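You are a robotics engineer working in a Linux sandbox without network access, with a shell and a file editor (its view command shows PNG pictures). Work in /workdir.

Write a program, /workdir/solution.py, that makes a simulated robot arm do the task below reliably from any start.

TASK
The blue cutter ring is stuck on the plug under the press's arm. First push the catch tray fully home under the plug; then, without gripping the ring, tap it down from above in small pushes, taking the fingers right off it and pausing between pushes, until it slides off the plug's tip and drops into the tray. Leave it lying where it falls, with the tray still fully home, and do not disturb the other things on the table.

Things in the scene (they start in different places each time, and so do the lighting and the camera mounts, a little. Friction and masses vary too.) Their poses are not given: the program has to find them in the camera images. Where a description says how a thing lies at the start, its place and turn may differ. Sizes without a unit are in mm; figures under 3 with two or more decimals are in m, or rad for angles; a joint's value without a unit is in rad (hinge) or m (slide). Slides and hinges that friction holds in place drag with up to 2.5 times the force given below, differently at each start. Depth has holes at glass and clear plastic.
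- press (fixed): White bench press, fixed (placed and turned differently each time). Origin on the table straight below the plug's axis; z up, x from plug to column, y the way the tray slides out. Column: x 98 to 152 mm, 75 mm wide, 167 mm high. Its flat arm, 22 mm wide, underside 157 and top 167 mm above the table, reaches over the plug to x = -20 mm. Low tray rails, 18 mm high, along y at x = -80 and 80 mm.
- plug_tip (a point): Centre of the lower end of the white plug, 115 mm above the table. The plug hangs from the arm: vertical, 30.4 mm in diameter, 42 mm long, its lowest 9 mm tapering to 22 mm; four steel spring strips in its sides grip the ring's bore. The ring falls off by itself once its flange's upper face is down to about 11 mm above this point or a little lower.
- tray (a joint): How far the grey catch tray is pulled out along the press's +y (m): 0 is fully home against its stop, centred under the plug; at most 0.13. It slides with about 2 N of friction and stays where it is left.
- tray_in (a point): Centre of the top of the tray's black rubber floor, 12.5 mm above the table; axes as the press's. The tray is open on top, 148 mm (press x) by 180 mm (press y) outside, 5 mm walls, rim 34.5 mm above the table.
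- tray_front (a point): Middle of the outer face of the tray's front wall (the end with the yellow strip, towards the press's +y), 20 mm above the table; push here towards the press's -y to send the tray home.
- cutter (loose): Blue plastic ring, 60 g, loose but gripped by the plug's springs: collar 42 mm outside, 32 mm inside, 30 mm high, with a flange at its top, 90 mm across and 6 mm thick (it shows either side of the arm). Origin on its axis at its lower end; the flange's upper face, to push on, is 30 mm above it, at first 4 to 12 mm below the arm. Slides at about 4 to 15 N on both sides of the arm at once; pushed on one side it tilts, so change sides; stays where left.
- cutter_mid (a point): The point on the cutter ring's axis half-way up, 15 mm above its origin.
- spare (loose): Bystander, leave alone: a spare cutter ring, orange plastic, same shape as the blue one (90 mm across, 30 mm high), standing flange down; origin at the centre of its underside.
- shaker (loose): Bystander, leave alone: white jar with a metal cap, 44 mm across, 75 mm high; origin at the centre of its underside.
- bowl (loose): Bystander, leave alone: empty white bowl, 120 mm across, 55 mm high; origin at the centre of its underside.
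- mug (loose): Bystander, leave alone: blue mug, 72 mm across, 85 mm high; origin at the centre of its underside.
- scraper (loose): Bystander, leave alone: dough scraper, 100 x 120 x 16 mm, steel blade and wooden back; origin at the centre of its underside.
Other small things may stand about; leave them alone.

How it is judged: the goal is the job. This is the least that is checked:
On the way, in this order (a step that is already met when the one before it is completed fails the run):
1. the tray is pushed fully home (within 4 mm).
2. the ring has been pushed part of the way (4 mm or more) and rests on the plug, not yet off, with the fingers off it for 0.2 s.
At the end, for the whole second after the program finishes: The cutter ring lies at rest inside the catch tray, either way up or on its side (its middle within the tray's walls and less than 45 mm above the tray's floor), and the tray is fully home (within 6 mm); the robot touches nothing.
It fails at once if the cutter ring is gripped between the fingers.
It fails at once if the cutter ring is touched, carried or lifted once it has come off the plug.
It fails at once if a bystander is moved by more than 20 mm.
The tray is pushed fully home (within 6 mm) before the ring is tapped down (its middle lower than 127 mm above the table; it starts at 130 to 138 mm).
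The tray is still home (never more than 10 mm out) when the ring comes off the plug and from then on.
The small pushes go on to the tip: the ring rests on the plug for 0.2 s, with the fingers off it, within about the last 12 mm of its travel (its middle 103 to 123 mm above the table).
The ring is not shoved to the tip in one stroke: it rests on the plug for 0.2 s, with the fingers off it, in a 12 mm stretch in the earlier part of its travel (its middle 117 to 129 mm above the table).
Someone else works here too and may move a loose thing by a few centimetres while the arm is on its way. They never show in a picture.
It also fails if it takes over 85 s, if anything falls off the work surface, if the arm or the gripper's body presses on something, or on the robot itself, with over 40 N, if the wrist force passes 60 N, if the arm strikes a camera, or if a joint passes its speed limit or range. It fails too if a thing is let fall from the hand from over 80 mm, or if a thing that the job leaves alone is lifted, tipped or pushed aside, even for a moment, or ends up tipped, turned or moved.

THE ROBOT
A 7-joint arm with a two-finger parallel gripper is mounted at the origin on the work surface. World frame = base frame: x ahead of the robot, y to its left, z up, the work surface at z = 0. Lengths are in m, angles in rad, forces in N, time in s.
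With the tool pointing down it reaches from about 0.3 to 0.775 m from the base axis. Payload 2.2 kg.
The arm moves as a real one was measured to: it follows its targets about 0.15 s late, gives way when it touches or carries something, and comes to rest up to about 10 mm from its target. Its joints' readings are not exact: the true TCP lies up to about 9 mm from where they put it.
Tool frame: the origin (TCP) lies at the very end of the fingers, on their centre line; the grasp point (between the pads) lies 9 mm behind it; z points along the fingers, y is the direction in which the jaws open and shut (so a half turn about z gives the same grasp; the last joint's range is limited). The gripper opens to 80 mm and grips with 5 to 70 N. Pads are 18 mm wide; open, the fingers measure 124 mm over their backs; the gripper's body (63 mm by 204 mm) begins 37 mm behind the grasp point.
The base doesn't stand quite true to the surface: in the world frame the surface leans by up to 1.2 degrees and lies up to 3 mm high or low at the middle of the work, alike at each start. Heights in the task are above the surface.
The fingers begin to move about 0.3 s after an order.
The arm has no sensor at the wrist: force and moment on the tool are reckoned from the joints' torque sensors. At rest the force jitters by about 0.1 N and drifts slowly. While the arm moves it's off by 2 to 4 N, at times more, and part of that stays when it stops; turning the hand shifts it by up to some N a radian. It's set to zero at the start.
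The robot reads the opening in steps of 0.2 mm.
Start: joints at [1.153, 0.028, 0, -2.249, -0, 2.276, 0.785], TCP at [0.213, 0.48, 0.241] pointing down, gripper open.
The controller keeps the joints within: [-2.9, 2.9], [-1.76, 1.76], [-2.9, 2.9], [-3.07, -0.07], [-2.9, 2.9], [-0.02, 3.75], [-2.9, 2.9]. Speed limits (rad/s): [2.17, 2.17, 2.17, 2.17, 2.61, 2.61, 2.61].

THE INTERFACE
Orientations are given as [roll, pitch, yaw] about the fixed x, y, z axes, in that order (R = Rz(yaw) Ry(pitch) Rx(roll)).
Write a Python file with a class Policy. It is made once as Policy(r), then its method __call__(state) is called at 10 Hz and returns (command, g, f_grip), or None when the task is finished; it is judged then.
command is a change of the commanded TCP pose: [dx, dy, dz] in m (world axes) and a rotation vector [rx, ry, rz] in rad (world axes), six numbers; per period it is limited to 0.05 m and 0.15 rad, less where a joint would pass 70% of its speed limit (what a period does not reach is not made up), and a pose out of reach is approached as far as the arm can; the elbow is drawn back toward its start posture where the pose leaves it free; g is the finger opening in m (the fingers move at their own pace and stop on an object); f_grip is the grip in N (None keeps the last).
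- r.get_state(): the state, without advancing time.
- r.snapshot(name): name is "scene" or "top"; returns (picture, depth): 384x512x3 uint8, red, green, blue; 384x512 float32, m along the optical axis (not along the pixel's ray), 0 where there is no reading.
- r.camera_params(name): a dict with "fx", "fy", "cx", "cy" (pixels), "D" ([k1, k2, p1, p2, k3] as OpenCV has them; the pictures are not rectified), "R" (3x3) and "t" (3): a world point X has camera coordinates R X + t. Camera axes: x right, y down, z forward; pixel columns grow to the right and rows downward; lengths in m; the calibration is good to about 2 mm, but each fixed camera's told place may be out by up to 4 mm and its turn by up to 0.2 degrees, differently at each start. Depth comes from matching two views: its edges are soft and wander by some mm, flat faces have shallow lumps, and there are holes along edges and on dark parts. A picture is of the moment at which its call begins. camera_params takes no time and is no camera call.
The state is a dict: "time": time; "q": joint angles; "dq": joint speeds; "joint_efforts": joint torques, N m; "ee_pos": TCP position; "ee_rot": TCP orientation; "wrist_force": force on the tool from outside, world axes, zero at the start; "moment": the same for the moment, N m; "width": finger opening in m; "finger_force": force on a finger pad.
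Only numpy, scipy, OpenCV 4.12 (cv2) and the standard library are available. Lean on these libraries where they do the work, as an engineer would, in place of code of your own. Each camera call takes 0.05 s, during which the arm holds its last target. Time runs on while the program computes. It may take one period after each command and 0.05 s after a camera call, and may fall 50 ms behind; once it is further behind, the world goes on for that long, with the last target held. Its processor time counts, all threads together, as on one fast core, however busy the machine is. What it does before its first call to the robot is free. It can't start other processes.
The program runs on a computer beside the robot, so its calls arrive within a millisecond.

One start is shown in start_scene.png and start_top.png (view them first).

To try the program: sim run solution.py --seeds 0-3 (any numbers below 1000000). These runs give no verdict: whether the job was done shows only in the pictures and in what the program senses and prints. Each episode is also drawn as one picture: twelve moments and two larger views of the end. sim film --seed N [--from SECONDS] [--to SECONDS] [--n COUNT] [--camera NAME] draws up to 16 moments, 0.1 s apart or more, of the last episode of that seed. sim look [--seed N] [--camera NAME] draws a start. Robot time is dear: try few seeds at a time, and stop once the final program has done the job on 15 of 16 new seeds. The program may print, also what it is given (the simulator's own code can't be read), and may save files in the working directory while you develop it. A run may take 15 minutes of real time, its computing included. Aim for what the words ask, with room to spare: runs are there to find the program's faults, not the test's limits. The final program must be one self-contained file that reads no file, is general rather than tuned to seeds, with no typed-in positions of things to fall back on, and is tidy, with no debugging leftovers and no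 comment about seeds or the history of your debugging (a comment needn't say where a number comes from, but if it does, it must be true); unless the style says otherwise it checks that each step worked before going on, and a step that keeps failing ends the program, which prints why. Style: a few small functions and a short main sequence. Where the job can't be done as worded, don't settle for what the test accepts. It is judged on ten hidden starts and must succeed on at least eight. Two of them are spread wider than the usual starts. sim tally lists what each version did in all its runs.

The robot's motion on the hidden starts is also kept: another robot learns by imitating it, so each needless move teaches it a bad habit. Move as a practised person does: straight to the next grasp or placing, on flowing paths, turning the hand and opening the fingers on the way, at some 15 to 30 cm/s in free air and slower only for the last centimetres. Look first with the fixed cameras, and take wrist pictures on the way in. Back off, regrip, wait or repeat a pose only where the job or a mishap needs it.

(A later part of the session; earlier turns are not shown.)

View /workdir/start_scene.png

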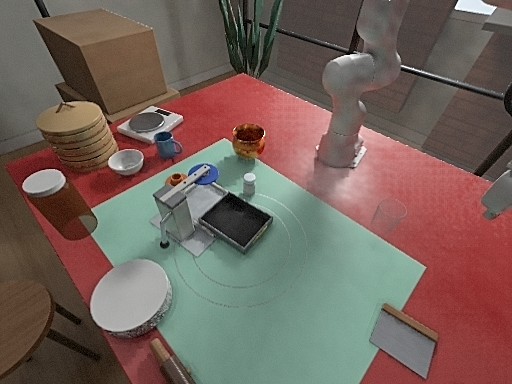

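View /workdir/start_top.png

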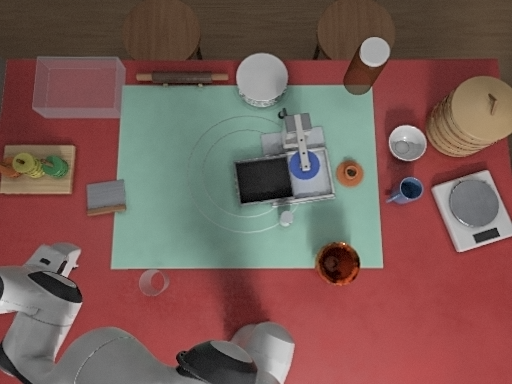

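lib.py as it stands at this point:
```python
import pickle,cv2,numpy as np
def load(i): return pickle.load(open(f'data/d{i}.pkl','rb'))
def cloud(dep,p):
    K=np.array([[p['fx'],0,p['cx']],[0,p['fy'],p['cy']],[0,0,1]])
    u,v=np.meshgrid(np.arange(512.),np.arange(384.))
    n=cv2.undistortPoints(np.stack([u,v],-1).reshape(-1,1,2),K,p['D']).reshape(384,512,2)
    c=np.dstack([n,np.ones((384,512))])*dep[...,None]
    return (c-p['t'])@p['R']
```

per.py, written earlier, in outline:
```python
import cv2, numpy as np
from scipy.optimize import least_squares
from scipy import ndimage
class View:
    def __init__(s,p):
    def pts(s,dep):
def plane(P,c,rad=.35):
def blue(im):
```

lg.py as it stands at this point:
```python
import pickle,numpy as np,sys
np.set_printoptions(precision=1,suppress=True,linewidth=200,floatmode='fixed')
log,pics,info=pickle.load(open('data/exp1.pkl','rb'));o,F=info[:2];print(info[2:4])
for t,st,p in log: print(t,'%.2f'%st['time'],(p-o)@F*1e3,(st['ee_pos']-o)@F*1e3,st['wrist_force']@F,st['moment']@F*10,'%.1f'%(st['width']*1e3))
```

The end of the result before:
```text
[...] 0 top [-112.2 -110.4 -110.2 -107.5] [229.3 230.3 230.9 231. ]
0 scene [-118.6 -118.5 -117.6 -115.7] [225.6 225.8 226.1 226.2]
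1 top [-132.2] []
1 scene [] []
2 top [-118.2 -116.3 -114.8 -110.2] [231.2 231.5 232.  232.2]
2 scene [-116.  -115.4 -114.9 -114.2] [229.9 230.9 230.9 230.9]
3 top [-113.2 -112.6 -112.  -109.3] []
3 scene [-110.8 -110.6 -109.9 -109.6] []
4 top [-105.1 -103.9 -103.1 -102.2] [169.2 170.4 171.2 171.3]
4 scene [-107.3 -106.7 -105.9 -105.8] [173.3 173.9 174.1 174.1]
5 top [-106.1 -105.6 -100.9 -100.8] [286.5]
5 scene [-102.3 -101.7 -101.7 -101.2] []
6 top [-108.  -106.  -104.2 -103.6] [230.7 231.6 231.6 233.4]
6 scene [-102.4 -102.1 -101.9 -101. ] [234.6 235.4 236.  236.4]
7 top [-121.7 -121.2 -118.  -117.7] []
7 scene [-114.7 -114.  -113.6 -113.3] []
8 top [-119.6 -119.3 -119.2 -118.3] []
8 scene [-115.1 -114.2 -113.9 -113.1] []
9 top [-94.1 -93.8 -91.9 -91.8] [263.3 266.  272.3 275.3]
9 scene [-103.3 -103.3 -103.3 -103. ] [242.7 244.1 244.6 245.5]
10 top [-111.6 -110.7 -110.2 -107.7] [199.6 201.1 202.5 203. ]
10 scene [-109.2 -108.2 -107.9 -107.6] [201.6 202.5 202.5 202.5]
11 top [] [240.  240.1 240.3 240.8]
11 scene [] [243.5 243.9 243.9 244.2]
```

```bash
cd /workdir; cat > solution.py <<'E'
"""Push the catch tray home, then tap the cutter ring off the press's plug.

The scene camera finds the press and also the robot's own wrist, so the errors of the camera's
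mount and of the joint readings cancel. Motions are planned in the press frame: origin on the
table under the plug, x to the column, y the way the tray slides out, z up. Units: m, s, rad.
"""
from collections import deque

import cv2
import numpy as np
from scipy.interpolate import BSpline
from scipy.optimize import least_squares
from scipy.spatial.transform import Rotation, Slerp

PERIOD = 0.1

# Press, tray and ring
FLANGE_RADIUS, FLANGE_THICKNESS = 0.045, 0.006
ARM_TOP = 0.167
TRAY_HALF_WIDTH, TRAY_HALF_LENGTH = 0.074, 0.090
TRAY_TRAVEL = 0.13

# Robot
PAD_HALF_WIDTH = 0.009
BODY_HALF_LENGTH = 0.102
BODY_ABOVE_TIP = 0.046
WRIST_RADIUS = 0.042        # of the round housing behind the gripper
WRIST_BAND = (0.165, 0.190)  # a plain stretch of that housing, as distances behind the TCP
WRIST_CAP = 0.2955          # its end cap, as a distance behind the TCP

# Motion
FREE_SPEED, PUSH_SPEED, TOUCH_SPEED = 0.28, 0.09, 0.025
ACCELERATION = 0.6
PUSH_HEIGHT = 0.018
PUSH_LANE = 0.03            # off-centre, so that the body passes things standing by the near rail
TAP_OPENING = 0.060         # each fingertip 15 mm clear of the plug and 15 mm onto the flange
TAP_STEP, TAP_LIFT = 0.005, 0.008
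TAP_FLOOR = ARM_TOP - BODY_ABOVE_TIP + 0.001  # any lower and the body meets the press's arm
MAX_TAPS = 12

# Tool orientations in the press frame: jaws across the press's arm for tapping; for pushing,
# jaws along the tray's front and the wrist leaning away from the ring.
TAP_POSE = Rotation.from_euler("x", np.pi)
PUSH_POSE = Rotation.from_euler("x", -0.22) * Rotation.from_euler("z", np.pi / 2) * TAP_POSE


class Failure(Exception):
    """A step could not be done; the message says why."""


# ---------------------------------------------------------------- seeing

class Frame:
    """A pose in the world."""

    def __init__(self, origin, rotation):
        self.origin, self.rotation, self.axes = origin, rotation, rotation.as_matrix()

    def local(self, points):
        return (points - self.origin) @ self.axes

    def world(self, point):
        return self.origin + self.axes @ point


class Camera:
    """A fixed colour and depth camera."""

    def __init__(self, robot, name):
        self.robot, self.name = robot, name
        p = robot.camera_params(name)
        matrix = np.array([[p["fx"], 0, p["cx"]], [0, p["fy"], p["cy"]], [0, 0, 1]])
        pixels = np.dstack(np.meshgrid(np.arange(512.0), np.arange(384.0)))
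        flat = cv2.undistortPoints(pixels.reshape(-1, 1, 2), matrix, np.asarray(p["D"]))
        self.rays = np.dstack([flat.reshape(384, 512, 2), np.ones((384, 512))]) @ p["R"]
        self.eye = -np.asarray(p["t"]) @ p["R"]

    def look(self):
        """Per pixel: how blue it is, and its world point (NaN where there is no depth)."""
        picture, depth = self.robot.snapshot(self.name)
        red, green, blue = cv2.split(picture.astype(np.float32))
        blueness = (blue - np.maximum(red, green)) / (blue + 10)
        return blueness, self.eye + self.rays * np.where(depth > 0, depth, np.nan)[..., None]


def within(values, low, high):
    return (values > low) & (values < high)


def radius(points, centre=(0, 0)):
    return np.hypot(points[..., 0] - centre[0], points[..., 1] - centre[1])


def robust_fit(residual, guess):
    return least_squares(residual, guess, loss="cauchy", f_scale=0.0015).x


def find_table(points, near):
    """A frame on the table under `near`, with z along the table's normal."""
    sample = points[::4, ::4]
    sample = sample[(radius(sample, near) < 0.35) & within(sample[..., 2], -0.03, 0.03)]
    design = np.c_[sample[:, :2] - near[:2], np.ones(len(sample))]
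    slope_x, slope_y, height = robust_fit(lambda k: design @ k - sample[:, 2], np.zeros(3))
    return Frame(np.r_[near[:2], height], Rotation.from_rotvec([slope_y, -slope_x, 0]))


def find_press(camera, blueness, points):
    """The press frame, from the outline of the raised blue flange and the top of the column."""
    raised = (blueness > 0.12) & within(points[..., 2], 0.12, 0.18)
    if raised.sum() < 40:
        raise Failure("no blue ring is to be seen on the plug")
    _, labels = cv2.connectedComponents(cv2.dilate(raised.astype(np.uint8), np.ones((11, 11))))
    flange = raised & (labels == np.bincount(labels[raised]).argmax())
    table = find_table(points, np.median(points[flange], axis=0))
    points = table.local(points)

    # Colour edges are sharper than depth edges: cast the blue pixels onto the flange's plane.
    blue = cv2.dilate(flange.astype(np.uint8), np.ones((7, 7))) > 0
    blue &= blueness > 0.5 * np.median(blueness[flange])
    eye, rays = table.local(camera.eye), camera.rays[blue] @ table.axes
    level = np.median(points[flange][:, 2]) - FLANGE_THICKNESS / 2
    disc = eye + rays * (level - eye[2]) / rays[:, 2:]
    outline = cv2.convexHull(disc[:, :2].astype(np.float32))[:, 0].astype(float)
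    circle = robust_fit(lambda c: radius(outline, c) - c[2], [0, 0, FLANGE_RADIUS])

    column = points[within(radius(points, circle), 0.055, 0.145)
                    & within(points[..., 2], ARM_TOP - 0.008, ARM_TOP + 0.008)]
    if abs(circle[2] - FLANGE_RADIUS) > 0.008 or len(column) < 40:
        raise Failure("the blue thing found is not a ring under the press's arm")
    dx, dy = column[:, :2].mean(axis=0) - circle[:2]
    return Frame(table.world(np.r_[circle[:2], 0]),
                 table.rotation * Rotation.from_euler("z", np.arctan2(dy, dx)))


def tray_pull(points):
    """How far the tray is out, from its front wall (points in the press frame)."""
    wall = points[within(points[..., 0], -0.055, 0.055) & within(points[..., 2], 0.02, 0.045)
                  & within(points[..., 1], 0.07, TRAY_HALF_LENGTH + TRAY_TRAVEL + 0.015)][:, 1]
    if len(wall) < 15:
        raise Failure("the tray's front wall is not to be seen")
    return np.percentile(wall, 85) - TRAY_HALF_LENGTH


def ring_height(blueness, points):
    """The height of the flange on the plug, or None if it is not seen there."""
    flange = points[(blueness > 0.12) & (radius(points) < FLANGE_RADIUS)
                    & within(points[..., 2], 0.11, ARM_TOP)]
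    return np.median(flange[:, 2]) if len(flange) >= 25 else None


def ring_in_tray(blueness, points):
    """Whether the ring lies within the walls of the tray at home."""
    x, y, z = points[blueness > 0.12].T
    return np.sum((abs(x) < TRAY_HALF_WIDTH) & (abs(y) < TRAY_HALF_LENGTH)
                  & within(z, 0.018, 0.07)) >= 40


def choose_lane(points, front):
    """Where along the tray's front to push, so that the gripper's body clears what stands about."""
    x = points[within(points[..., 1], 0.075, front + 0.10) & within(points[..., 2], 0.045, 0.2)][:, 0]
    specks = 5
    near = -np.sort(np.r_[-x[x < 0], np.ones(specks)])[specks - 1]
    far = np.sort(np.r_[x[x > 0], np.ones(specks)])[specks - 1]
    low, high = max(near + BODY_HALF_LENGTH, -0.055), min(far - BODY_HALF_LENGTH, 0.055)
    if low > high:
        raise Failure("there is no room for the hand in front of the tray")
    margin = min(0.02, (high - low) / 2)
    return np.clip(PUSH_LANE, low + margin, high - margin)


def wrist_shift(points):
    """Where the wrist housing is seen against where it should be (tool frame), or None."""
    points = points[(radius(points) < WRIST_RADIUS + 0.02) & within(-points[..., 2], 0.14, 0.32)]
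    behind, shift = -points[:, 2], np.zeros(3)
    for _ in range(2):
        cap = behind[(radius(points, shift) < 0.02) & (behind > WRIST_CAP - 0.02)]
        band = points[within(behind + shift[2], *WRIST_BAND)]
        if len(cap) < 60 or len(band) < 80:
            return None
        shift[:2] = robust_fit(lambda c: radius(band, c) - WRIST_RADIUS, shift[:2])
        shift[2] = WRIST_CAP - cap.mean()
    return shift if np.linalg.norm(shift) < 0.022 else None


# ---------------------------------------------------------------- moving

def tool_frame(state):
    return Frame(np.asarray(state["ee_pos"]), Rotation.from_euler("xyz", state["ee_rot"]))


class Arm:
    """Turns targets for the true fingertips, in the press frame, into commands."""

    def __init__(self, robot, press):
        self.robot, self.press = robot, press
        self.state = robot.get_state()
        self.opening = self.state["width"]
        self.sent = tool_frame(self.state)
        self.target = press.local(self.sent.origin)
        self.pose = press.rotation.inv() * self.sent.rotation
        self.shift = np.zeros(3)   # the true fingertips less the joints' account of them
        self.eased = np.zeros(3)   # as much of the shift as the commands allow for so far
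        self.trim = np.zeros(3)    # offsets the arm's resting error
        self.recent = deque([self.target] * 3, maxlen=3)
        self.velocity = np.zeros(3)

    @property
    def tip(self):
        return self.press.local(self.state["ee_pos"]) + self.shift

    def update(self, state):
        moved = (state["ee_pos"] - self.state["ee_pos"]) @ self.press.axes
        self.velocity = moved / max(state["time"] - self.state["time"], PERIOD)
        self.state = state

    def go(self, target, pose=None, hold=()):
        """One period's command. On the axes in `hold` the tracking error is trimmed away."""
        for axis in hold:
            error = self.recent[0][axis] + self.shift[axis] - self.eased[axis] - self.tip[axis]
            self.trim[axis] = np.clip(self.trim[axis] + 0.15 * error, -0.01, 0.01)
        self.eased += np.clip(self.shift - self.eased, -0.003, 0.003)
        self.target = np.array(target, float)
        self.pose = self.pose if pose is None else pose
        self.recent.append(self.target)
        old, self.sent = self.sent, Frame(self.press.world(self.target - self.eased + self.trim),
                                          self.press.rotation * self.pose)
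        turn = (self.sent.rotation * old.rotation.inv()).as_rotvec()
        return np.r_[self.sent.origin - old.origin, turn], self.opening, 20.0

    def sight(self, camera):
        """Take a picture and correct the fingertips' position by the wrist in it."""
        tool = tool_frame(self.robot.get_state())
        blueness, points = camera.look()
        shift = wrist_shift(tool.local(points))
        if shift is not None:
            self.shift = tool.axes @ shift @ self.press.axes
        return blueness, self.press.local(points)


def sweep(arm, corners, speed, end_speed=0.0, start_speed=0.0, pose=None, turning=(0, 1)):
    """(target, pose) for each period of a smooth path that rounds off the given corners.

    The hand turns to `pose` over the share of the time given by `turning`.
    """
    control = np.vstack([arm.target, corners])
    degree = min(2, len(corners))
    knots = np.r_[[0] * degree, np.linspace(0, 1, len(control) - degree + 1), [1] * degree]
    path = BSpline(knots, control, degree)(np.linspace(0, 1, 300))
    steps = np.linalg.norm(np.diff(path, axis=0), axis=1)
    along = np.cumsum(steps) - steps / 2
    squared = np.minimum(start_speed ** 2 + 2 * ACCELERATION * along,
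                         end_speed ** 2 + ACCELERATION * (steps.sum() - along))
    times = np.r_[0, np.cumsum(steps / np.minimum(np.sqrt(squared), speed))]
    turn = Slerp([0, 1], Rotation.concatenate([arm.pose, arm.pose if pose is None else pose]))
    angle = (turn(1) * turn(0).inv()).magnitude()
    count = int(max(1, round(times[-1] / PERIOD), np.ceil(1.5 * angle / 0.14 / np.ptp(turning))))
    for share in np.arange(1, count + 1) / count:
        u = np.interp(share, turning, (0, 1))
        yield [np.interp(share * times[-1], times, axis) for axis in path.T], turn(u * u * (3 - 2 * u))


def push_tray(arm, camera, lane, front):
    """Come down in front of the tray with the fingers shut and push it against its stop."""
    arm.opening = 0.0
    contact, home = front + PAD_HALF_WIDTH, TRAY_HALF_LENGTH + PAD_HALF_WIDTH
    corners = [(lane, contact + 0.035, 0.22), (lane, contact + 0.03, PUSH_HEIGHT),
               (lane, contact, PUSH_HEIGHT)]
    sighted = False
    for target, pose in sweep(arm, corners, FREE_SPEED, PUSH_SPEED, pose=PUSH_POSE, turning=(0, 0.75)):
        yield arm.go(target, pose)
        if not sighted and arm.tip[2] < 0.12:
            arm.sight(camera)
            sighted = True
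    while arm.tip[1] > home - 0.015:
        lead = arm.tip[1] - arm.target[1]
        if lead > 0.045 or (lead > 0.02 and arm.velocity[1] > -0.005 and arm.target[1] < home):
            return
        speed = np.interp(arm.target[1], [home - 0.005, home + 0.02], [1.2 * TOUCH_SPEED, PUSH_SPEED])
        yield arm.go(arm.target - [0, speed * PERIOD, 0], hold=(0, 2))


def move_over_ring(arm, camera, flange):
    """Rise from the tray and straddle the press's arm; returns a view taken on the way."""
    arm.opening = TAP_OPENING
    arm.target = arm.tip
    arm.trim[:] = 0
    x, y, z = arm.target
    corners = [(x, y + 0.035, z + 0.02), (x, y + 0.05, 0.21), (0, 0, 0.225), (0, 0, ARM_TOP + 0.02)]
    for target, pose in sweep(arm, corners, FREE_SPEED, 0.05, pose=TAP_POSE, turning=(0.15, 1)):
        yield arm.go(target, pose)
    return arm.sight(camera)


def tap(arm, depth):
    """Push down to the height `depth`, lift the fingers clear and pause; returns the lowest height."""
    coasting = 0.15  # the time for which the arm runs on after the order to lift
    while arm.tip[2] + coasting * arm.velocity[2] > depth and arm.tip[2] - arm.target[2] < 0.035:
        speed = np.interp(arm.target[2] - depth, [0.005, 0.025], [TOUCH_SPEED, 0.06])
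        yield arm.go((0, 0, arm.target[2] - speed * PERIOD), hold=(0, 1))
    lowest, clear = arm.tip[2], 0
    for _ in range(25):
        lowest = min(lowest, arm.tip[2])
        clear += arm.tip[2] > lowest + TAP_LIFT / 2
        if clear == 3:
            return lowest
        yield arm.go((0, 0, max(lowest, depth) + TAP_LIFT + 0.004))
    raise Failure("the fingers do not lift off the ring")


def tap_ring_off(arm, camera, flange):
    """Tap the ring down step by step, looking after each tap, until it lies in the tray."""
    for _ in range(MAX_TAPS):
        lowest = yield from tap(arm, max(flange - TAP_STEP, TAP_FLOOR))
        view = arm.sight(camera)
        if ring_in_tray(*view):
            return
        seen = ring_height(*view)
        if seen is not None and seen > lowest + 0.01:
            raise Failure("the fingers went past the ring without moving it")
        flange = lowest
    raise Failure(f"the ring is not in the tray after {MAX_TAPS} taps")


def withdraw(arm):
    """Lift the fingers above the press's arm."""
    if radius(arm.target) < FLANGE_RADIUS:
        for target, pose in sweep(arm, [(0, 0, ARM_TOP + 0.04)], FREE_SPEED):
            yield arm.go(target, pose)


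# ---------------------------------------------------------------- the job

class Policy:
    def __init__(self, r):
        self.robot, self.arm = r, None
        self.scene, self.top = Camera(r, "scene"), Camera(r, "top")
        self.steps = self.job()

    def __call__(self, state):
        if self.arm:
            self.arm.update(state)
        try:
            return next(self.steps, None)
        except Failure as reason:
            print("Stopped:", reason)
            return None

    def job(self):
        blueness, points = self.scene.look()
        press = find_press(self.scene, blueness, points)
        points = press.local(points)
        flange, pull = ring_height(blueness, points), tray_pull(points)
        lane = choose_lane(np.vstack([points, press.local(self.top.look()[1])]), TRAY_HALF_LENGTH + pull)
        arm = self.arm = Arm(self.robot, press)

        for _ in range(3):
            yield from push_tray(arm, self.scene, lane, TRAY_HALF_LENGTH + pull)
            _, points = yield from move_over_ring(arm, self.scene, flange)
            pull = tray_pull(points)
            if pull < 0.004:
                break
        else:
            raise Failure(f"the tray stays {1000 * pull:.0f} mm out")

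        yield from tap_ring_off(arm, self.scene, flange)
        yield from withdraw(arm)

        blueness, points = arm.sight(self.scene)
        if not ring_in_tray(blueness, points) or tray_pull(points) > 0.006:
            raise Failure("at the end the ring is not in the tray, or the tray is not home")
        print("Done: the ring lies in the tray and the tray is home.")
E
cat > mk.sh <<'E'
cat solution.py dbg_tail.py > dbg.py
E
cat > dbg_tail.py <<'E'

import pickle
LOG=[];PICS=[]
_go=Arm.go
def go(s,target,pose=None,hold=()):
    import sys
    out=_go(s,target,pose,hold)
    LOG.append((sys._getframe(1).f_code.co_name,s.state,s.target.copy(),s.tip,s.trim.copy(),out[0])); return out
Arm.go=go
_sight=Arm.sight
def sight(s,cam):
    old=s.shift
    v=_sight(s,cam)
    try: tp=tray_pull(v[1])*1e3
    except Failure: tp=np.nan
    h=ring_height(*v)
    n=((v[0]>.12)&(radius(v[1])<.045)&within(v[1][...,2],.11,.167)).sum()
    lo=min([l[3][2] for l in LOG[-14:]])
    print('t%.1f shift'%s.state['time'],np.round(s.shift*1e3,1),'' if old is not s.shift else 'NOSIGHT','tip',np.round(s.tip*1e3,1),'low %.1f'%(lo*1e3),'pull %.1f'%tp,'ring',h and round(h*1e3,1),n,ring_in_tray(*v))
    return v
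Arm.sight=sight
_P=Policy
class R:
    def __init__(s,r): s.r=r
    def get_state(s): return s.r.get_state()
    def camera_params(s,n): return s.r.camera_params(n)
    def snapshot(s,n):
        st=s.r.get_state(); o=s.r.snapshot(n); PICS.append((n,st,o)); return o
class Policy(_P):
    def __init__(s,r): super().__init__(R(r))
    def __call__(s,st):
        out=super().__call__(st)
        if out is None:
            a=s.arm; key='%.0f_%.0f'%tuple(a.press.origin[:2]*1e3) if a else 'none'
            print('key',key,'yaw',a and np.degrees(a.press.rotation.as_euler('xyz')[2]).round())
            s.robot.snapshot('top')
            pickle.dump((LOG,PICS,a and (a.press.origin,a.press.axes),{n:s.robot.camera_params(n) for n in('scene','top')}),open('data/r_%s.pkl'%key,'wb'))
        return out
E
cat > lg.py <<'E'
import pickle,numpy as np,sys
np.set_printoptions(precision=1,suppress=True,linewidth=200,floatmode='fixed')
log,pics,(o,F),_=pickle.load(open('data/r_%s.pkl'%sys.argv[1],'rb'))
a,b=map(float,sys.argv[2:4]) if len(sys.argv)>2 else (0,99)
for t,st,tg,tip,trim,c in log:
  if a<=st['time']<=b: print(t[:4],'%.2f'%st['time'],tg*1e3,tip*1e3,trim*1e3,st['wrist_force']@F,'%.2f'%np.linalg.norm(c[3:]))
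E
cat > off.py <<'E'
from lib import load; import solution as S, numpy as np, time
from scipy.spatial.transform import Rotation
class R:
    def __init__(s,d): s.d=d
    def camera_params(s,n): return s.d[n+'_p']
    def snapshot(s,n): return s.d[n][1]
    def get_state(s): return s.d['state']
for i in range(12):
    r=R(load(i)); t=time.time(); P=S.Policy(r); t1=time.time()
    b,p=P.scene.look(); pr=S.find_press(P.scene,b,p); p=pr.local(p); pull=S.tray_pull(p)
    print(i,pr.origin.round(4),np.degrees(pr.rotation.as_euler('xyz')).round(1),S.ring_height(b,p),pull,S.choose_lane(np.vstack([p,pr.local(P.top.look()[1])]),.09+pull),S.ring_in_tray(b,p),round(t1-t,2),round(time.time()-t1,2))
E
python3 off.py
```

```text
0 [ 0.5263 -0.0747  0.0043] [ -1.   -0.2 -14.3] 0.15010910300985777 0.09259902938019421 0.03 False 0.22 0.57
1 [ 0.4433  0.0408 -0.0033] [-1.1  0.  15.4] 0.15096659058243123 0.0902044173410261 0.03 False 0.23 0.18
2 [ 0.5294 -0.0595 -0.0011] [ -0.9  -0.4 -12.4] 0.14596502233716702 0.07553628866500298 0.03 False 0.27 0.36
3 [ 0.4401 -0.0647  0.001 ] [-1.3 -0.2  4.2] 0.14832364812231813 0.10400772201936564 0.03 False 0.35 0.32
4 [ 0.5922 -0.0462  0.0008] [ -1.   -0.3 -12.8] 0.15186381865877863 0.11189270887848862 0.03 False 0.27 0.16
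5 [5.795e-01 8.400e-03 5.000e-04] [-1.2 -0.2 -6.5] 0.1482268853142351 0.06010414136255143 0.03 False 0.42 0.34
6 [ 0.5449 -0.0677  0.0012] [-1.2 -0.3 -2.2] 0.14992292202759336 0.10011749035472325 0.03 False 0.31 0.68
7 [4.430e-01 1.024e-01 4.000e-04] [-1.1 -0.3 -8.1] 0.14421633790160848 0.10810855692841898 0.03 False 0.16 0.22
8 [ 0.4942 -0.0609  0.0006] [-1.4  0.  12.6] 0.1482601815844941 0.06782900481596829 0.03 False 0.37 0.4
9 [ 0.5848 -0.0853  0.0012] [-1.  -0.  11.9] 0.15200638228474656 0.06100961762001586 0.03 False 0.2 0.12
10 [ 0.5404 -0.182   0.0036] [ -1.   -0.5 -10.7] 0.1501232011555124 0.08319471149957283 0.03 False 0.35 0.12
11 [ 0.4943 -0.133   0.0036] [ -1.1  -0.3 -13.9] 0.14450395177076714 0.11469233530656331 0.03 False 0.1 0.19
```

```bash
cd /workdir; sh mk.sh; sim run dbg.py --seeds 4-5
cat > v5.py <<'E'
from lib import *; from per import blue
t=[]
for i in range(12):
    d=load(i); im,dep=d['scene'][1]; P=cloud(dep,d['scene_p']); b=blue(im)
    m=(b>.12)&(P[...,2]>.12)&(P[...,2]<.18)&(dep>0); v,u=np.median(np.nonzero(m),1).astype(int)
    mm=(cv2.dilate(m.astype(np.uint8),np.ones((7,7)))>0)&(b>.5*np.median(b[m]))
    s=np.s_[v-24:v+24,u-24:u+24]
    t.append(cv2.resize(np.hstack([im[s][...,::-1],np.dstack([mm[s]*255,m[s]*255,mm[s]*255]).astype(np.uint8)]),None,fx=6,fy=6,interpolation=0))
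cv2.imwrite('z.png',np.vstack([np.hstack(t[k:k+3]) for k in range(0,12,3)]))
E
python3 v5.py
```

View /workdir/z.png

```text
seed 4: ran (15.42 s, 0.32 s of it while the program computed)
  peaks (forces smoothed over 0.04 s; joint_speed as a share of its limit): {'wrist_N': 14.86, 'joint_speed': 0.36}
  printed:
    t2.9 shift [-4.3  2.8 -3.6]  tip [ 17.7 236.6  95.9] low 127.8 pull nan ring 152.3 414 False
    t7.5 shift [-2.7  1.6 -3. ]  tip [  2.9  -3.5 192.9] low 50.3 pull -1.1 ring 152.0 275 False
    t9.2 shift [-3.4  2.1 -2.4]  tip [  5.5   3.7 156.4] low 145.0 pull -0.9 ring 144.2 161 False
    t10.6 shift [-2.9  1.6 -2.3]  tip [  4.6   0.6 149.1] low 139.6 pull -0.7 ring 137.6 167 False
    t11.9 shift [-3.   1.5 -2.3]  tip [  4.1   0.7 143.6] low 133.0 pull -1.5 ring 131.0 198 False
    t13.2 shift [-3.1  1.5 -2.4]  tip [  3.1   0.7 137.2] low 128.0 pull -0.3 ring None 2 True
    t14.0 shift [-2.9  1.9 -2.8]  tip [  5.1   1.7 200.9] low 128.0 pull -0.8 ring None 0 True
    Done: the ring lies in the tray and the tray is home.
    key 592_-46 yaw -13.0
seed 5: ran (14.37 s, 0.17 s of it while the program computed)
  peaks (forces smoothed over 0.04 s; joint_speed as a share of its limit): {'wrist_N': 13.27, 'joint_speed': 0.36}
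  printed:
    t2.6 shift [-1.9  3.  -3.5]  tip [ 20.1 184.9 100.2] low 132.4 pull 135.8 ring 148.4 483 False
    t6.5 shift [-0.5  2.5 -2.7]  tip [  2.5  -3.  193.4] low 49.3 pull -4.4 ring 148.7 380 False
    t8.3 shift [-1.   1.8 -2.1]  tip [  5.6   2.1 152.8] low 142.6 pull -3.9 ring 142.4 246 False
    t9.6 shift [-0.8  2.3 -2.3]  tip [  4.8   1.7 146.5] low 136.0 pull -3.9 ring 135.2 255 False
    t10.9 shift [-0.9  1.8 -2.3]  tip [  2.9   0.2 140.6] low 131.7 pull -3.5 ring 131.2 245 False
    t12.1 shift [-0.6  1.8 -2.1]  tip [  3.9   0.7 136. ] low 125.9 pull -3.4 ring None 3 True
    t13.0 shift [-0.2  2.9 -2.5]  tip [  5.2   2.6 200.8] low 125.9 pull -4.3 ring None 0 True
    Done: the ring lies in the tray and the tray is home.
    key 578_9 yaw -7.0
seed 4 drawn, picture: /workdir/pics/film_15_4.png
seed 5 drawn, picture: /workdir/pics/film_15_5.png
2 run
```

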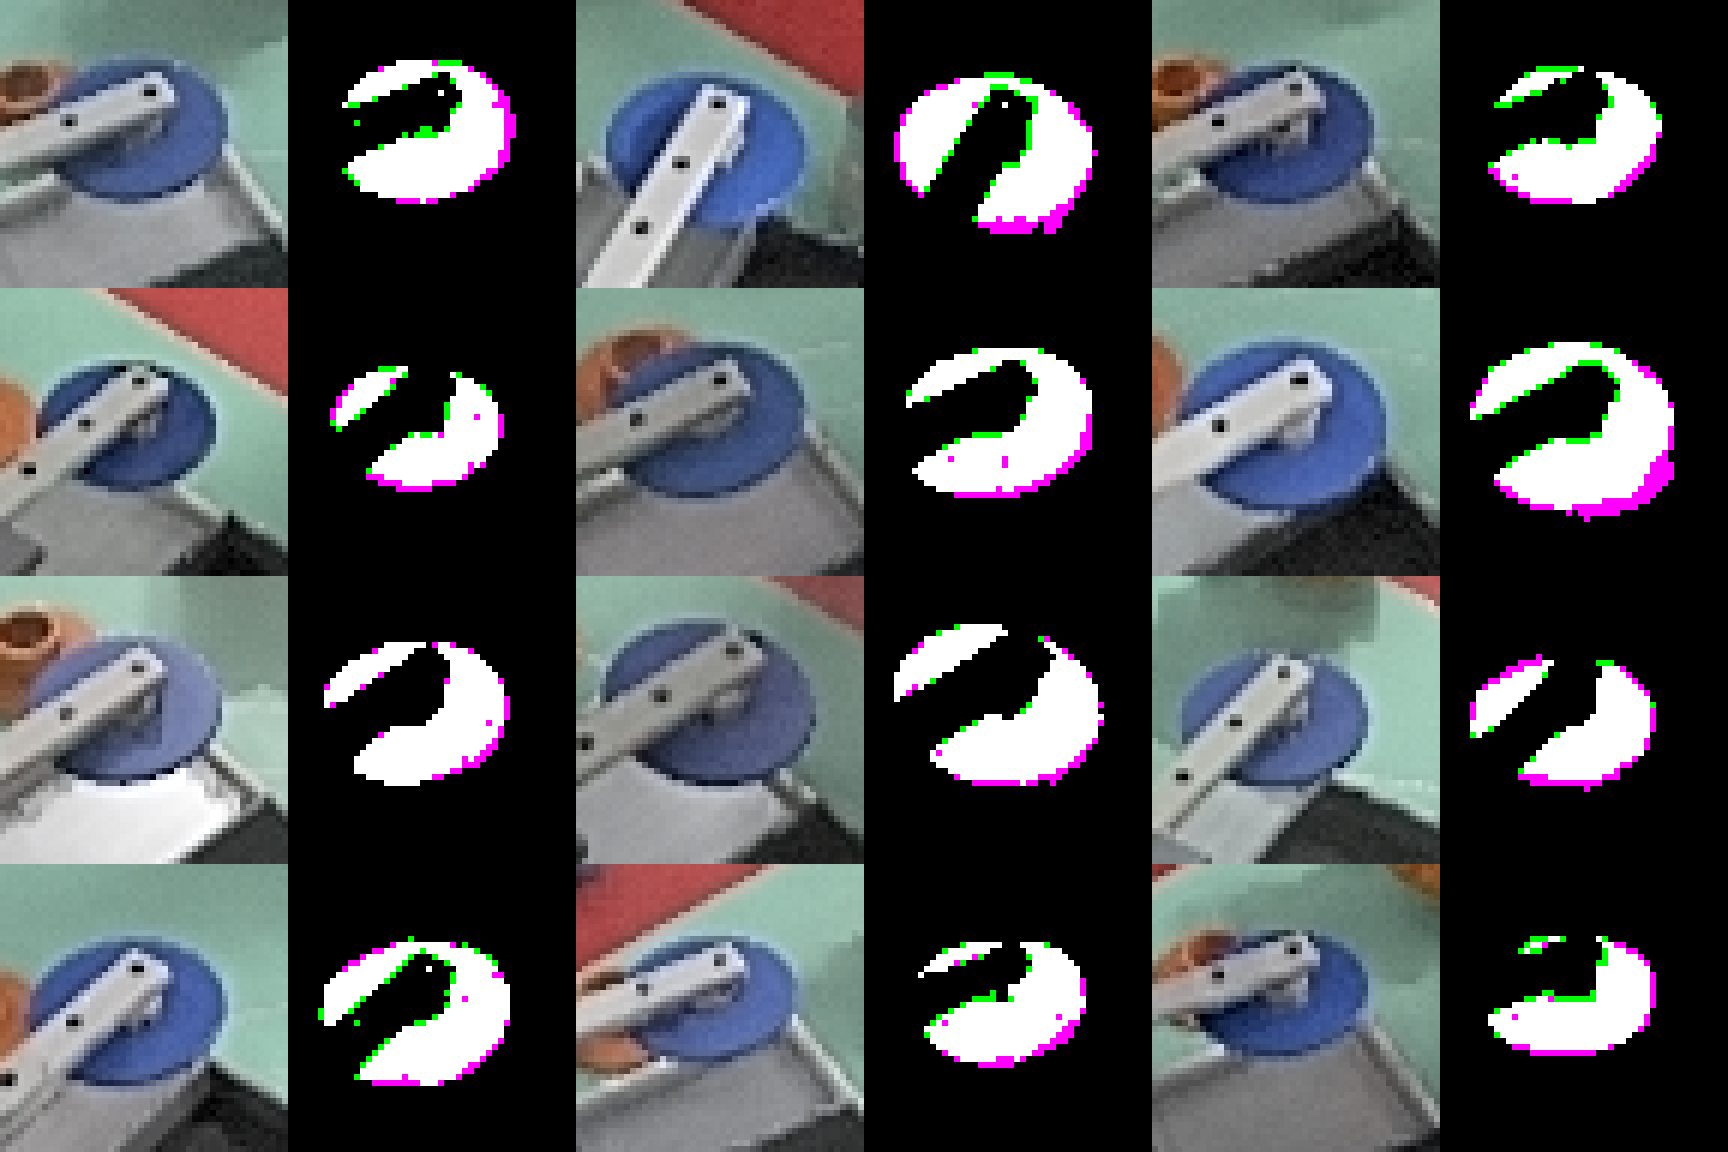

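```bash
cd /workdir; python3 lg.py 592_-46
```

View /workdir/pics/film_15_4.png

```text
push 0.42 [-478.9  421.5  250.2] [-485.2  423.6  250.5] [0.0 0.0 0.0] [0.2 0.0 0.0] 0.00
push 0.52 [-467.9  417.6  249.5] [-485.2  423.6  250.5] [0.0 0.0 0.0] [-0.1  0.2  0.1] 0.01
push 0.62 [-451.4  412.0  248.4] [-483.3  423.1  250.4] [0.0 0.0 0.0] [0.3 2.2 0.5] 0.01
push 0.72 [-429.1  404.3  246.9] [-475.3  421.0  249.8] [0.0 0.0 0.0] [-0.8  1.4 -0.4] 0.01
push 0.82 [-403.1  395.3  245.0] [-460.0  416.5  248.7] [0.0 0.0 0.0] [ 0.2  1.3 -0.9] 0.01
push 0.92 [-376.8  386.2  242.9] [-438.5  409.7  247.5] [0.0 0.0 0.0] [1.4 1.0 1.0] 0.02
push 1.02 [-350.6  377.1  240.6] [-413.0  400.5  246.2] [0.0 0.0 0.0] [0.6 1.8 0.9] 0.02
push 1.12 [-324.4  368.1  238.1] [-386.3  389.2  244.1] [0.0 0.0 0.0] [1.6 0.1 0.1] 0.02
push 1.22 [-298.2  359.0  235.3] [-360.5  378.0  241.8] [0.0 0.0 0.0] [ 1.6  2.1 -1.1] 0.02
push 1.32 [-272.1  350.0  232.4] [-335.5  368.4  239.9] [0.0 0.0 0.0] [ 2.1  0.0 -1.0] 0.02
push 1.42 [-245.9  340.9  229.1] [-310.4  359.4  237.7] [0.0 0.0 0.0] [2.3 1.3 0.9] 0.02
push 1.52 [-219.9  331.9  225.5] [-284.8  350.3  235.0] [0.0 0.0 0.0] [0.1 1.0 0.3] 0.02
push 1.62 [-193.8  322.8  221.5] [-259.0  341.2  231.9] [0.0 0.0 0.0] [ 0.8 -1.0 -0.9] 0.02
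push 1.72 [-167.9  313.8  217.1] [-233.3  332.1  228.4] [0.0 0.0 0.0] [1.1 0.7 2.0] 0.02
push 1.82 [-142.0  304.8  212.2] [-207.7  323.0  224.7] [0.0 0.0 0.0] [-0.3  0.6  0.8] 0.02
push 1.92 [-116.2  295.8  206.6] [-182.3  313.9  220.6] [0.0 0.0 0.0] [-0.0  2.7 -0.2] 0.02
push 2.02 [-90.7 286.9 200.3] [-156.9  304.8  216.1] [0.0 0.0 0.0] [1.8 1.1 1.4] 0.02
push 2.12 [-65.3 278.0 192.9] [-131.6  295.7  210.9] [0.0 0.0 0.0] [-0.1  1.0 -0.1] 0.01
push 2.22 [-40.4 269.2 184.1] [-106.5  286.7  205.1] [0.0 0.0 0.0] [0.3 3.1 0.1] 0.01
push 2.32 [-16.3 260.7 173.2] [-81.7 277.7 198.2] [0.0 0.0 0.0] [0.6 1.2 2.3] 0.01
push 2.42 [  6.3 252.6 159.1] [-57.1 268.8 190.2] [0.0 0.0 0.0] [1.2 1.9 1.0] 0.00
push 2.52 [ 24.4 245.9 139.3] [-33.1 259.6 180.6] [0.0 0.0 0.0] [1.4 3.3 1.3] 0.00
push 2.62 [ 30.0 243.2 112.8] [ -9.9 250.4 168.4] [0.0 0.0 0.0] [1.7 1.8 0.5] 0.00
push 2.72 [ 30.0 241.8  87.6] [  9.9 241.5 151.6] [0.0 0.0 0.0] [1.8 1.6 0.7] 0.00
push 2.82 [ 30.0 239.1  65.5] [ 20.5 235.1 127.8] [0.0 0.0 0.0] [3.1 1.3 1.9] 0.00
push 2.92 [ 30.0 235.1  46.6] [ 17.7 236.6  95.9] [0.0 0.0 0.0] [ 1.6  1.1 -1.5] 0.00
push 3.07 [ 30.0 229.1  31.4] [ 16.8 237.3  60.2] [0.0 0.0 0.0] [ 1.7  2.4 -1.1] 0.00
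push 3.17 [ 30.0 220.7  21.2] [ 19.1 234.7  48.9] [0.0 0.0 0.0] [ 1.2  3.0 -0.6] 0.00
push 3.27 [ 30.0 210.9  18.0] [ 22.1 228.2  39.6] [0.0 0.0 0.0] [3.1 2.3 2.9] 0.00
push 3.37 [ 30.0 201.9  18.0] [ 24.8 220.4  28.7] [0.8 0.0 0.4] [3.2 2.8 1.0] 0.00
push 3.47 [ 30.0 192.9  18.0] [ 27.1 211.9  19.5] [1.2 0.0 0.7] [2.0 3.3 0.2] 0.00
push 3.57 [ 30.0 183.9  18.0] [ 29.1 206.4  16.5] [1.3 0.0 0.9] [-0.3  5.7  2.7] 0.00
push 3.67 [ 30.0 174.9  18.0] [ 29.9 202.9  15.9] [1.4 0.0 1.2] [-1.2  8.3  2.6] 0.00
push 3.77 [ 30.0 165.9  18.0] [ 30.3 196.2  15.7] [1.3 0.0 1.5] [-1.9  9.0  2.0] 0.00
push 3.87 [ 30.0 156.9  18.0] [ 30.6 186.9  15.4] [1.2 0.0 1.9] [-1.8  7.3  1.1] 0.00
push 3.97 [ 30.0 147.9  18.0] [ 30.9 176.8  15.2] [1.1 0.0 2.3] [-1.7  6.1  1.5] 0.00
push 4.07 [ 30.0 138.9  18.0] [ 30.8 167.3  15.2] [1.0 0.0 2.8] [-2.5  6.3  1.3] 0.00
push 4.17 [ 30.0 129.9  18.0] [ 30.5 158.4  15.2] [0.9 0.0 3.2] [-3.4  5.4  0.1] 0.00
push 4.27 [ 30.0 120.9  18.0] [ 30.2 149.6  15.2] [0.9 0.0 3.6] [-2.1  5.3 -0.6] 0.00
push 4.37 [ 30.0 111.9  18.0] [ 30.0 140.6  15.2] [0.9 0.0 4.0] [-1.3  6.9 -0.7] 0.00
push 4.47 [ 30.0 104.6  18.0] [ 29.7 131.5  15.2] [0.9 0.0 4.5] [-2.4  6.5  0.3] 0.00
push 4.57 [30.0 99.1 18.0] [ 29.4 122.5  15.2] [1.0 0.0 4.9] [-3.0  6.4  0.4] 0.00
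push 4.67 [30.0 94.9 18.0] [ 29.2 114.1  15.2] [1.1 0.0 5.3] [-2.2  6.7 -1.5] 0.00
push 4.77 [30.0 91.7 18.0] [ 28.9 107.3  15.2] [1.3 0.0 5.7] [-1.3  4.4 -2.2] 0.00
push 4.87 [30.0 88.7 18.0] [ 28.9 102.4  15.4] [1.4 0.0 6.1] [-0.7  6.4 -2.4] 0.00
push 4.97 [30.0 85.7 18.0] [29.0 99.1 15.6] [1.6 0.0 6.4] [-1.4  6.0 -2.7] 0.00
push 5.07 [30.0 82.7 18.0] [29.1 96.4 15.8] [1.7 0.0 6.8] [-1.2  6.7 -3.3] 0.00
push 5.17 [30.0 79.7 18.0] [29.1 96.1 15.9] [1.9 0.0 7.1] [-1.2 10.3 -5.5] 0.00
push 5.27 [30.0 76.7 18.0] [29.1 96.0 15.9] [2.0 0.0 7.4] [-0.7 10.6 -3.4] 0.00
push 5.37 [30.0 73.7 18.0] [29.1 95.8 15.9] [2.1 0.0 7.7] [-1.0 13.0 -4.3] 0.00
move 5.47 [29.1 98.4 17.6] [29.1 95.7 15.9] [0.0 0.0 0.0] [-1.0 15.7 -3.7] 0.00
move 5.57 [ 29.1 104.5  22.4] [29.0 96.0 15.9] [0.0 0.0 0.0] [-0.3 12.9 -3.9] 0.00
move 5.67 [ 29.1 112.6  31.7] [28.5 97.7 15.8] [0.0 0.0 0.0] [1.7 1.5 0.2] 0.00
move 5.77 [ 29.1 121.1  46.4] [ 28.4 101.6  16.4] [0.0 0.0 0.0] [ 0.9  0.8 -2.0] 0.02
move 5.87 [ 29.1 128.6  66.7] [ 30.5 109.7  21.2] [0.0 0.0 0.0] [ 2.9  0.9 -0.7] 0.04
move 5.97 [ 29.1 134.0  90.6] [ 33.1 120.0  32.2] [0.0 0.0 0.0] [ 2.9  1.5 -1.0] 0.07
move 6.07 [ 29.1 137.4 114.9] [ 34.9 129.1  50.3] [0.0 0.0 0.0] [ 3.2  0.6 -1.7] 0.09
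move 6.17 [ 29.0 138.9 139.5] [ 36.5 135.8  74.5] [0.0 0.0 0.0] [ 2.3  1.6 -0.8] 0.11
move 6.27 [ 28.1 136.4 163.9] [ 37.3 139.5 101.3] [0.0 0.0 0.0] [ 2.2  0.8 -1.4] 0.12
move 6.37 [ 26.0 127.8 186.7] [ 37.2 140.6 127.7] [0.0 0.0 0.0] [0.5 2.2 0.9] 0.13
move 6.47 [ 22.4 111.4 204.4] [ 36.7 138.7 152.5] [0.0 0.0 0.0] [ 0.5  2.0 -1.0] 0.14
move 6.57 [ 18.0  90.2 214.3] [ 36.4 132.5 175.8] [0.0 0.0 0.0] [1.3 4.6 1.7] 0.14
move 6.67 [ 13.8  69.2 217.8] [ 36.2 119.8 196.5] [0.0 0.0 0.0] [2.8 5.3 0.5] 0.14
move 6.77 [ 10.0  50.2 218.7] [ 33.7 100.1 210.5] [0.0 0.0 0.0] [1.0 4.1 0.5] 0.13
move 6.87 [  6.7  33.5 217.6] [ 27.8  76.3 216.6] [0.0 0.0 0.0] [ 2.7  3.2 -0.5] 0.12
move 6.97 [  3.9  19.4 214.1] [ 20.4  53.5 217.7] [0.0 0.0 0.0] [ 1.2  2.6 -1.9] 0.11
move 7.07 [  1.8   8.8 207.9] [ 15.0  35.0 216.4] [0.0 0.0 0.0] [0.8 3.7 1.0] 0.09
move 7.17 [  0.5   2.7 200.0] [ 10.6  20.4 213.0] [0.0 0.0 0.0] [1.8 5.1 1.0] 0.07
move 7.27 [  0.1   0.4 192.5] [  6.7   9.2 207.7] [0.0 0.0 0.0] [1.7 3.7 1.3] 0.04
move 7.37 [  0.0   0.0 187.0] [  3.6   1.7 200.3] [0.0 0.0 0.0] [1.5 4.6 0.6] 0.02
tap 7.47 [  0.0   0.0 181.0] [  2.9  -3.5 192.9] [-0.1  0.8  0.0] [ 1.8  3.4 -1.3] 0.00
tap 7.62 [  0.0   0.0 175.0] [  0.3  -4.1 185.5] [-0.1  1.4  0.0] [ 1.5  4.7 -0.8] 0.00
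tap 7.72 [  0.0   0.0 169.0] [ -0.9  -2.1 182.7] [-0.0  1.8  0.0] [2.1 5.0 0.3] 0.00
tap 7.82 [  0.0   0.0 163.5] [ -3.0   0.0 178.7] [0.5 1.7 0.0] [2.8 5.1 0.2] 0.00
tap 7.92 [  0.0   0.0 159.0] [ -4.4   0.7 173.8] [1.1 1.6 0.0] [0.0 6.0 1.2] 0.00
tap 8.02 [  0.0   0.0 155.3] [ -4.7   0.3 168.2] [1.8 1.6 0.0] [0.2 5.1 0.8] 0.00
tap 8.12 [  0.0   0.0 152.2] [ -4.1  -0.1 162.8] [2.4 1.6 0.0] [ 1.3  4.4 -0.3] 0.00
tap 8.22 [  0.0   0.0 149.7] [ -3.4  -0.2 158.1] [2.9 1.7 0.0] [ 0.6  6.9 -0.1] 0.00
tap 8.32 [  0.0   0.0 147.2] [ -3.0   0.0 154.6] [3.4 1.7 0.0] [-0.1  5.5  0.9] 0.00
tap 8.42 [  0.0   0.0 144.7] [ -2.6   0.3 152.2] [3.8 1.6 0.0] [1.0 5.4 1.7] 0.00
tap 8.52 [  0.0   0.0 142.2] [ -2.4   0.4 151.3] [4.1 1.5 0.0] [0.6 5.3 1.7] 0.00
tap 8.62 [  0.0   0.0 139.7] [ -2.4   0.4 150.0] [4.5 1.5 0.0] [0.9 3.7 2.4] 0.00
tap 8.72 [  0.0   0.0 159.8] [ -2.3   0.3 147.8] [4.5 1.5 0.0] [-0.4  3.9  2.1] 0.00
tap 8.82 [  0.0   0.0 159.0] [ -2.3   0.4 145.0] [4.5 1.5 0.0] [0.2 2.4 0.8] 0.00
tap 8.92 [  0.0   0.0 159.0] [  0.6   1.2 147.6] [4.5 1.5 0.0] [-0.4  3.0 -0.4] 0.00
tap 9.02 [  0.0   0.0 159.0] [  5.4   2.7 153.9] [4.5 1.5 0.0] [1.7 5.5 0.6] 0.00
tap 9.12 [  0.0   0.0 159.0] [  6.3   3.3 156.0] [4.5 1.5 0.0] [1.1 4.9 1.2] 0.00
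tap 9.22 [  0.0   0.0 154.1] [  5.5   3.7 156.4] [3.6 1.0 0.0] [0.9 5.4 1.8] 0.00
tap 9.37 [  0.0   0.0 150.0] [  5.4   3.6 156.1] [2.8 0.5 0.0] [0.5 4.7 1.2] 0.00
tap 9.47 [  0.0   0.0 146.6] [  4.6   3.2 155.2] [ 2.1 -0.0  0.0] [2.0 3.9 1.5] 0.00
tap 9.57 [  0.0   0.0 143.8] [  2.1   2.2 152.7] [ 1.8 -0.4  0.0] [1.8 3.1 0.7] 0.00
tap 9.67 [  0.0   0.0 141.3] [ -0.5   1.2 149.5] [ 1.8 -0.5  0.0] [2.6 6.5 0.3] 0.00
tap 9.77 [  0.0   0.0 138.8] [ -2.1   0.6 146.7] [ 2.1 -0.6  0.0] [ 1.3  4.9 -0.4] 0.00
tap 9.87 [  0.0   0.0 136.3] [ -2.4   0.4 144.5] [ 2.5 -0.7  0.0] [1.0 4.5 2.4] 0.00
tap 9.97 [  0.0   0.0 133.8] [ -2.3   0.4 143.3] [ 2.8 -0.7  0.0] [1.6 4.8 2.6] 0.00
tap 10.07 [  0.0   0.0 153.8] [ -2.3   0.3 141.8] [ 2.8 -0.7  0.0] [-0.3  5.5  2.4] 0.00
tap 10.17 [  0.0   0.0 152.0] [ -2.2   0.3 139.6] [ 2.8 -0.7  0.0] [0.1 4.7 2.5] 0.00
tap 10.27 [  0.0   0.0 152.0] [ -0.1   0.5 141.8] [ 2.8 -0.7  0.0] [-0.4  3.6  0.2] 0.00
tap 10.37 [  0.0   0.0 152.0] [  3.5   1.0 147.2] [ 2.8 -0.7  0.0] [0.9 4.3 1.0] 0.00
tap 10.47 [  0.0   0.0 152.0] [  4.1   1.1 149.1] [ 2.8 -0.7  0.0] [0.1 4.1 1.8] 0.00
tap 10.57 [  0.0   0.0 147.3] [  4.6   0.6 149.1] [ 2.2 -0.9  0.0] [0.1 4.8 1.1] 0.00
tap 10.72 [  0.0   0.0 143.5] [  4.5   0.5 148.9] [ 1.6 -1.0  0.0] [-0.0  4.6  0.6] 0.00
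tap 10.82 [  0.0   0.0 140.3] [  3.6   0.6 148.1] [ 1.0 -1.1  0.0] [0.8 5.0 1.2] 0.00
tap 10.92 [  0.0   0.0 137.7] [  0.9   0.5 145.6] [ 0.9 -1.1  0.0] [ 0.7  5.9 -0.1] 0.00
tap 11.02 [  0.0   0.0 135.2] [ -1.8   0.3 143.0] [ 1.2 -1.2  0.0] [1.2 4.1 0.6] 0.00
tap 11.12 [  0.0   0.0 132.7] [ -3.1  -0.1 140.7] [ 1.6 -1.2  0.0] [0.1 5.0 0.7] 0.00
tap 11.22 [  0.0   0.0 130.2] [ -3.3  -0.3 138.6] [ 2.1 -1.1  0.0] [-0.7  4.5  3.2] 0.00
tap 11.32 [  0.0   0.0 127.7] [ -3.3  -0.2 137.1] [ 2.6 -1.1  0.0] [-1.1  5.4  2.7] 0.00
tap 11.42 [  0.0   0.0 147.3] [ -3.3  -0.2 135.3] [ 2.6 -1.1  0.0] [-1.2  5.7  2.9] 0.00
tap 11.52 [  0.0   0.0 146.6] [ -3.1  -0.1 133.0] [ 2.6 -1.1  0.0] [-0.0  5.1  1.3] 0.00
tap 11.62 [  0.0   0.0 146.6] [ -0.8   0.1 135.3] [ 2.6 -1.1  0.0] [ 1.5  5.6 -0.7] 0.00
tap 11.72 [  0.0   0.0 146.6] [  3.3   0.7 141.3] [ 2.6 -1.1  0.0] [3.0 5.3 1.2] 0.00
tap 11.82 [  0.0   0.0 146.6] [  4.2   0.8 143.6] [ 2.6 -1.1  0.0] [1.7 5.3 0.4] 0.00
tap 11.92 [  0.0   0.0 141.7] [  4.1   0.7 143.6] [ 2.0 -1.2  0.0] [1.8 5.2 0.3] 0.00
tap 12.07 [  0.0   0.0 137.7] [  4.1   0.6 143.6] [ 1.4 -1.3  0.0] [1.9 5.6 0.1] 0.00
tap 12.17 [  0.0   0.0 134.4] [  3.2   0.5 142.8] [ 0.9 -1.4  0.0] [1.2 6.6 0.0] 0.00
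tap 12.27 [  0.0   0.0 131.6] [  0.6   0.2 140.4] [ 0.8 -1.4  0.0] [ 1.5  4.9 -0.3] 0.00
tap 12.37 [  0.0   0.0 129.1] [ -1.9  -0.2 137.5] [ 1.1 -1.4  0.0] [1.2 6.3 1.9] 0.00
tap 12.47 [  0.0   0.0 126.6] [ -3.2  -0.5 134.8] [ 1.6 -1.3  0.0] [ 1.3  5.1 -0.7] 0.00
tap 12.57 [  0.0   0.0 124.1] [ -3.5  -0.6 132.3] [ 2.1 -1.2  0.0] [-0.4  4.9  1.1] 0.00
tap 12.67 [  0.0   0.0 142.4] [ -3.5  -0.5 130.4] [ 2.1 -1.2  0.0] [0.8 5.4 1.8] 0.00
tap 12.77 [  0.0   0.0 140.0] [ -3.3  -0.5 128.0] [ 2.1 -1.2  0.0] [2.0 4.5 0.2] 0.00
tap 12.87 [  0.0   0.0 140.0] [ -1.1  -0.2 130.3] [ 2.1 -1.2  0.0] [-1.3  5.4 -2.1] 0.00
tap 12.97 [  0.0   0.0 140.0] [  2.7   0.6 135.8] [ 2.1 -1.2  0.0] [1.4 4.0 0.5] 0.00
tap 13.07 [  0.0   0.0 140.0] [  3.2   0.7 137.3] [ 2.1 -1.2  0.0] [ 0.3  5.1 -0.0] 0.00
with 13.17 [  0.0   0.0 143.6] [  3.1   0.7 137.2] [ 2.1 -1.2  0.0] [0.3 5.2 0.3] 0.00
with 13.32 [  0.0   0.0 153.0] [  3.0   0.6 137.1] [ 2.1 -1.2  0.0] [0.9 6.1 1.2] 0.00
with 13.42 [  0.0   0.0 167.9] [  3.2   0.6 137.5] [ 2.1 -1.2  0.0] [ 0.1  6.4 -0.1] 0.00
with 13.52 [  0.0   0.0 181.7] [  4.9   1.0 141.5] [ 2.1 -1.2  0.0] [ 0.7  4.6 -1.5] 0.00
with 13.62 [  0.0   0.0 192.5] [  7.1   1.5 152.4] [ 2.1 -1.2  0.0] [ 0.1  4.8 -0.8] 0.00
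with 13.72 [  0.0   0.0 200.3] [  8.2   1.9 168.7] [ 2.1 -1.2  0.0] [ 0.8  5.8 -0.7] 0.00
with 13.82 [  0.0   0.0 205.1] [  7.6   1.9 184.5] [ 2.1 -1.2  0.0] [2.5 3.9 0.1] 0.00
with 13.92 [  0.0   0.0 207.0] [  6.1   1.6 195.6] [ 2.1 -1.2  0.0] [2.7 5.2 0.9] 0.00
```

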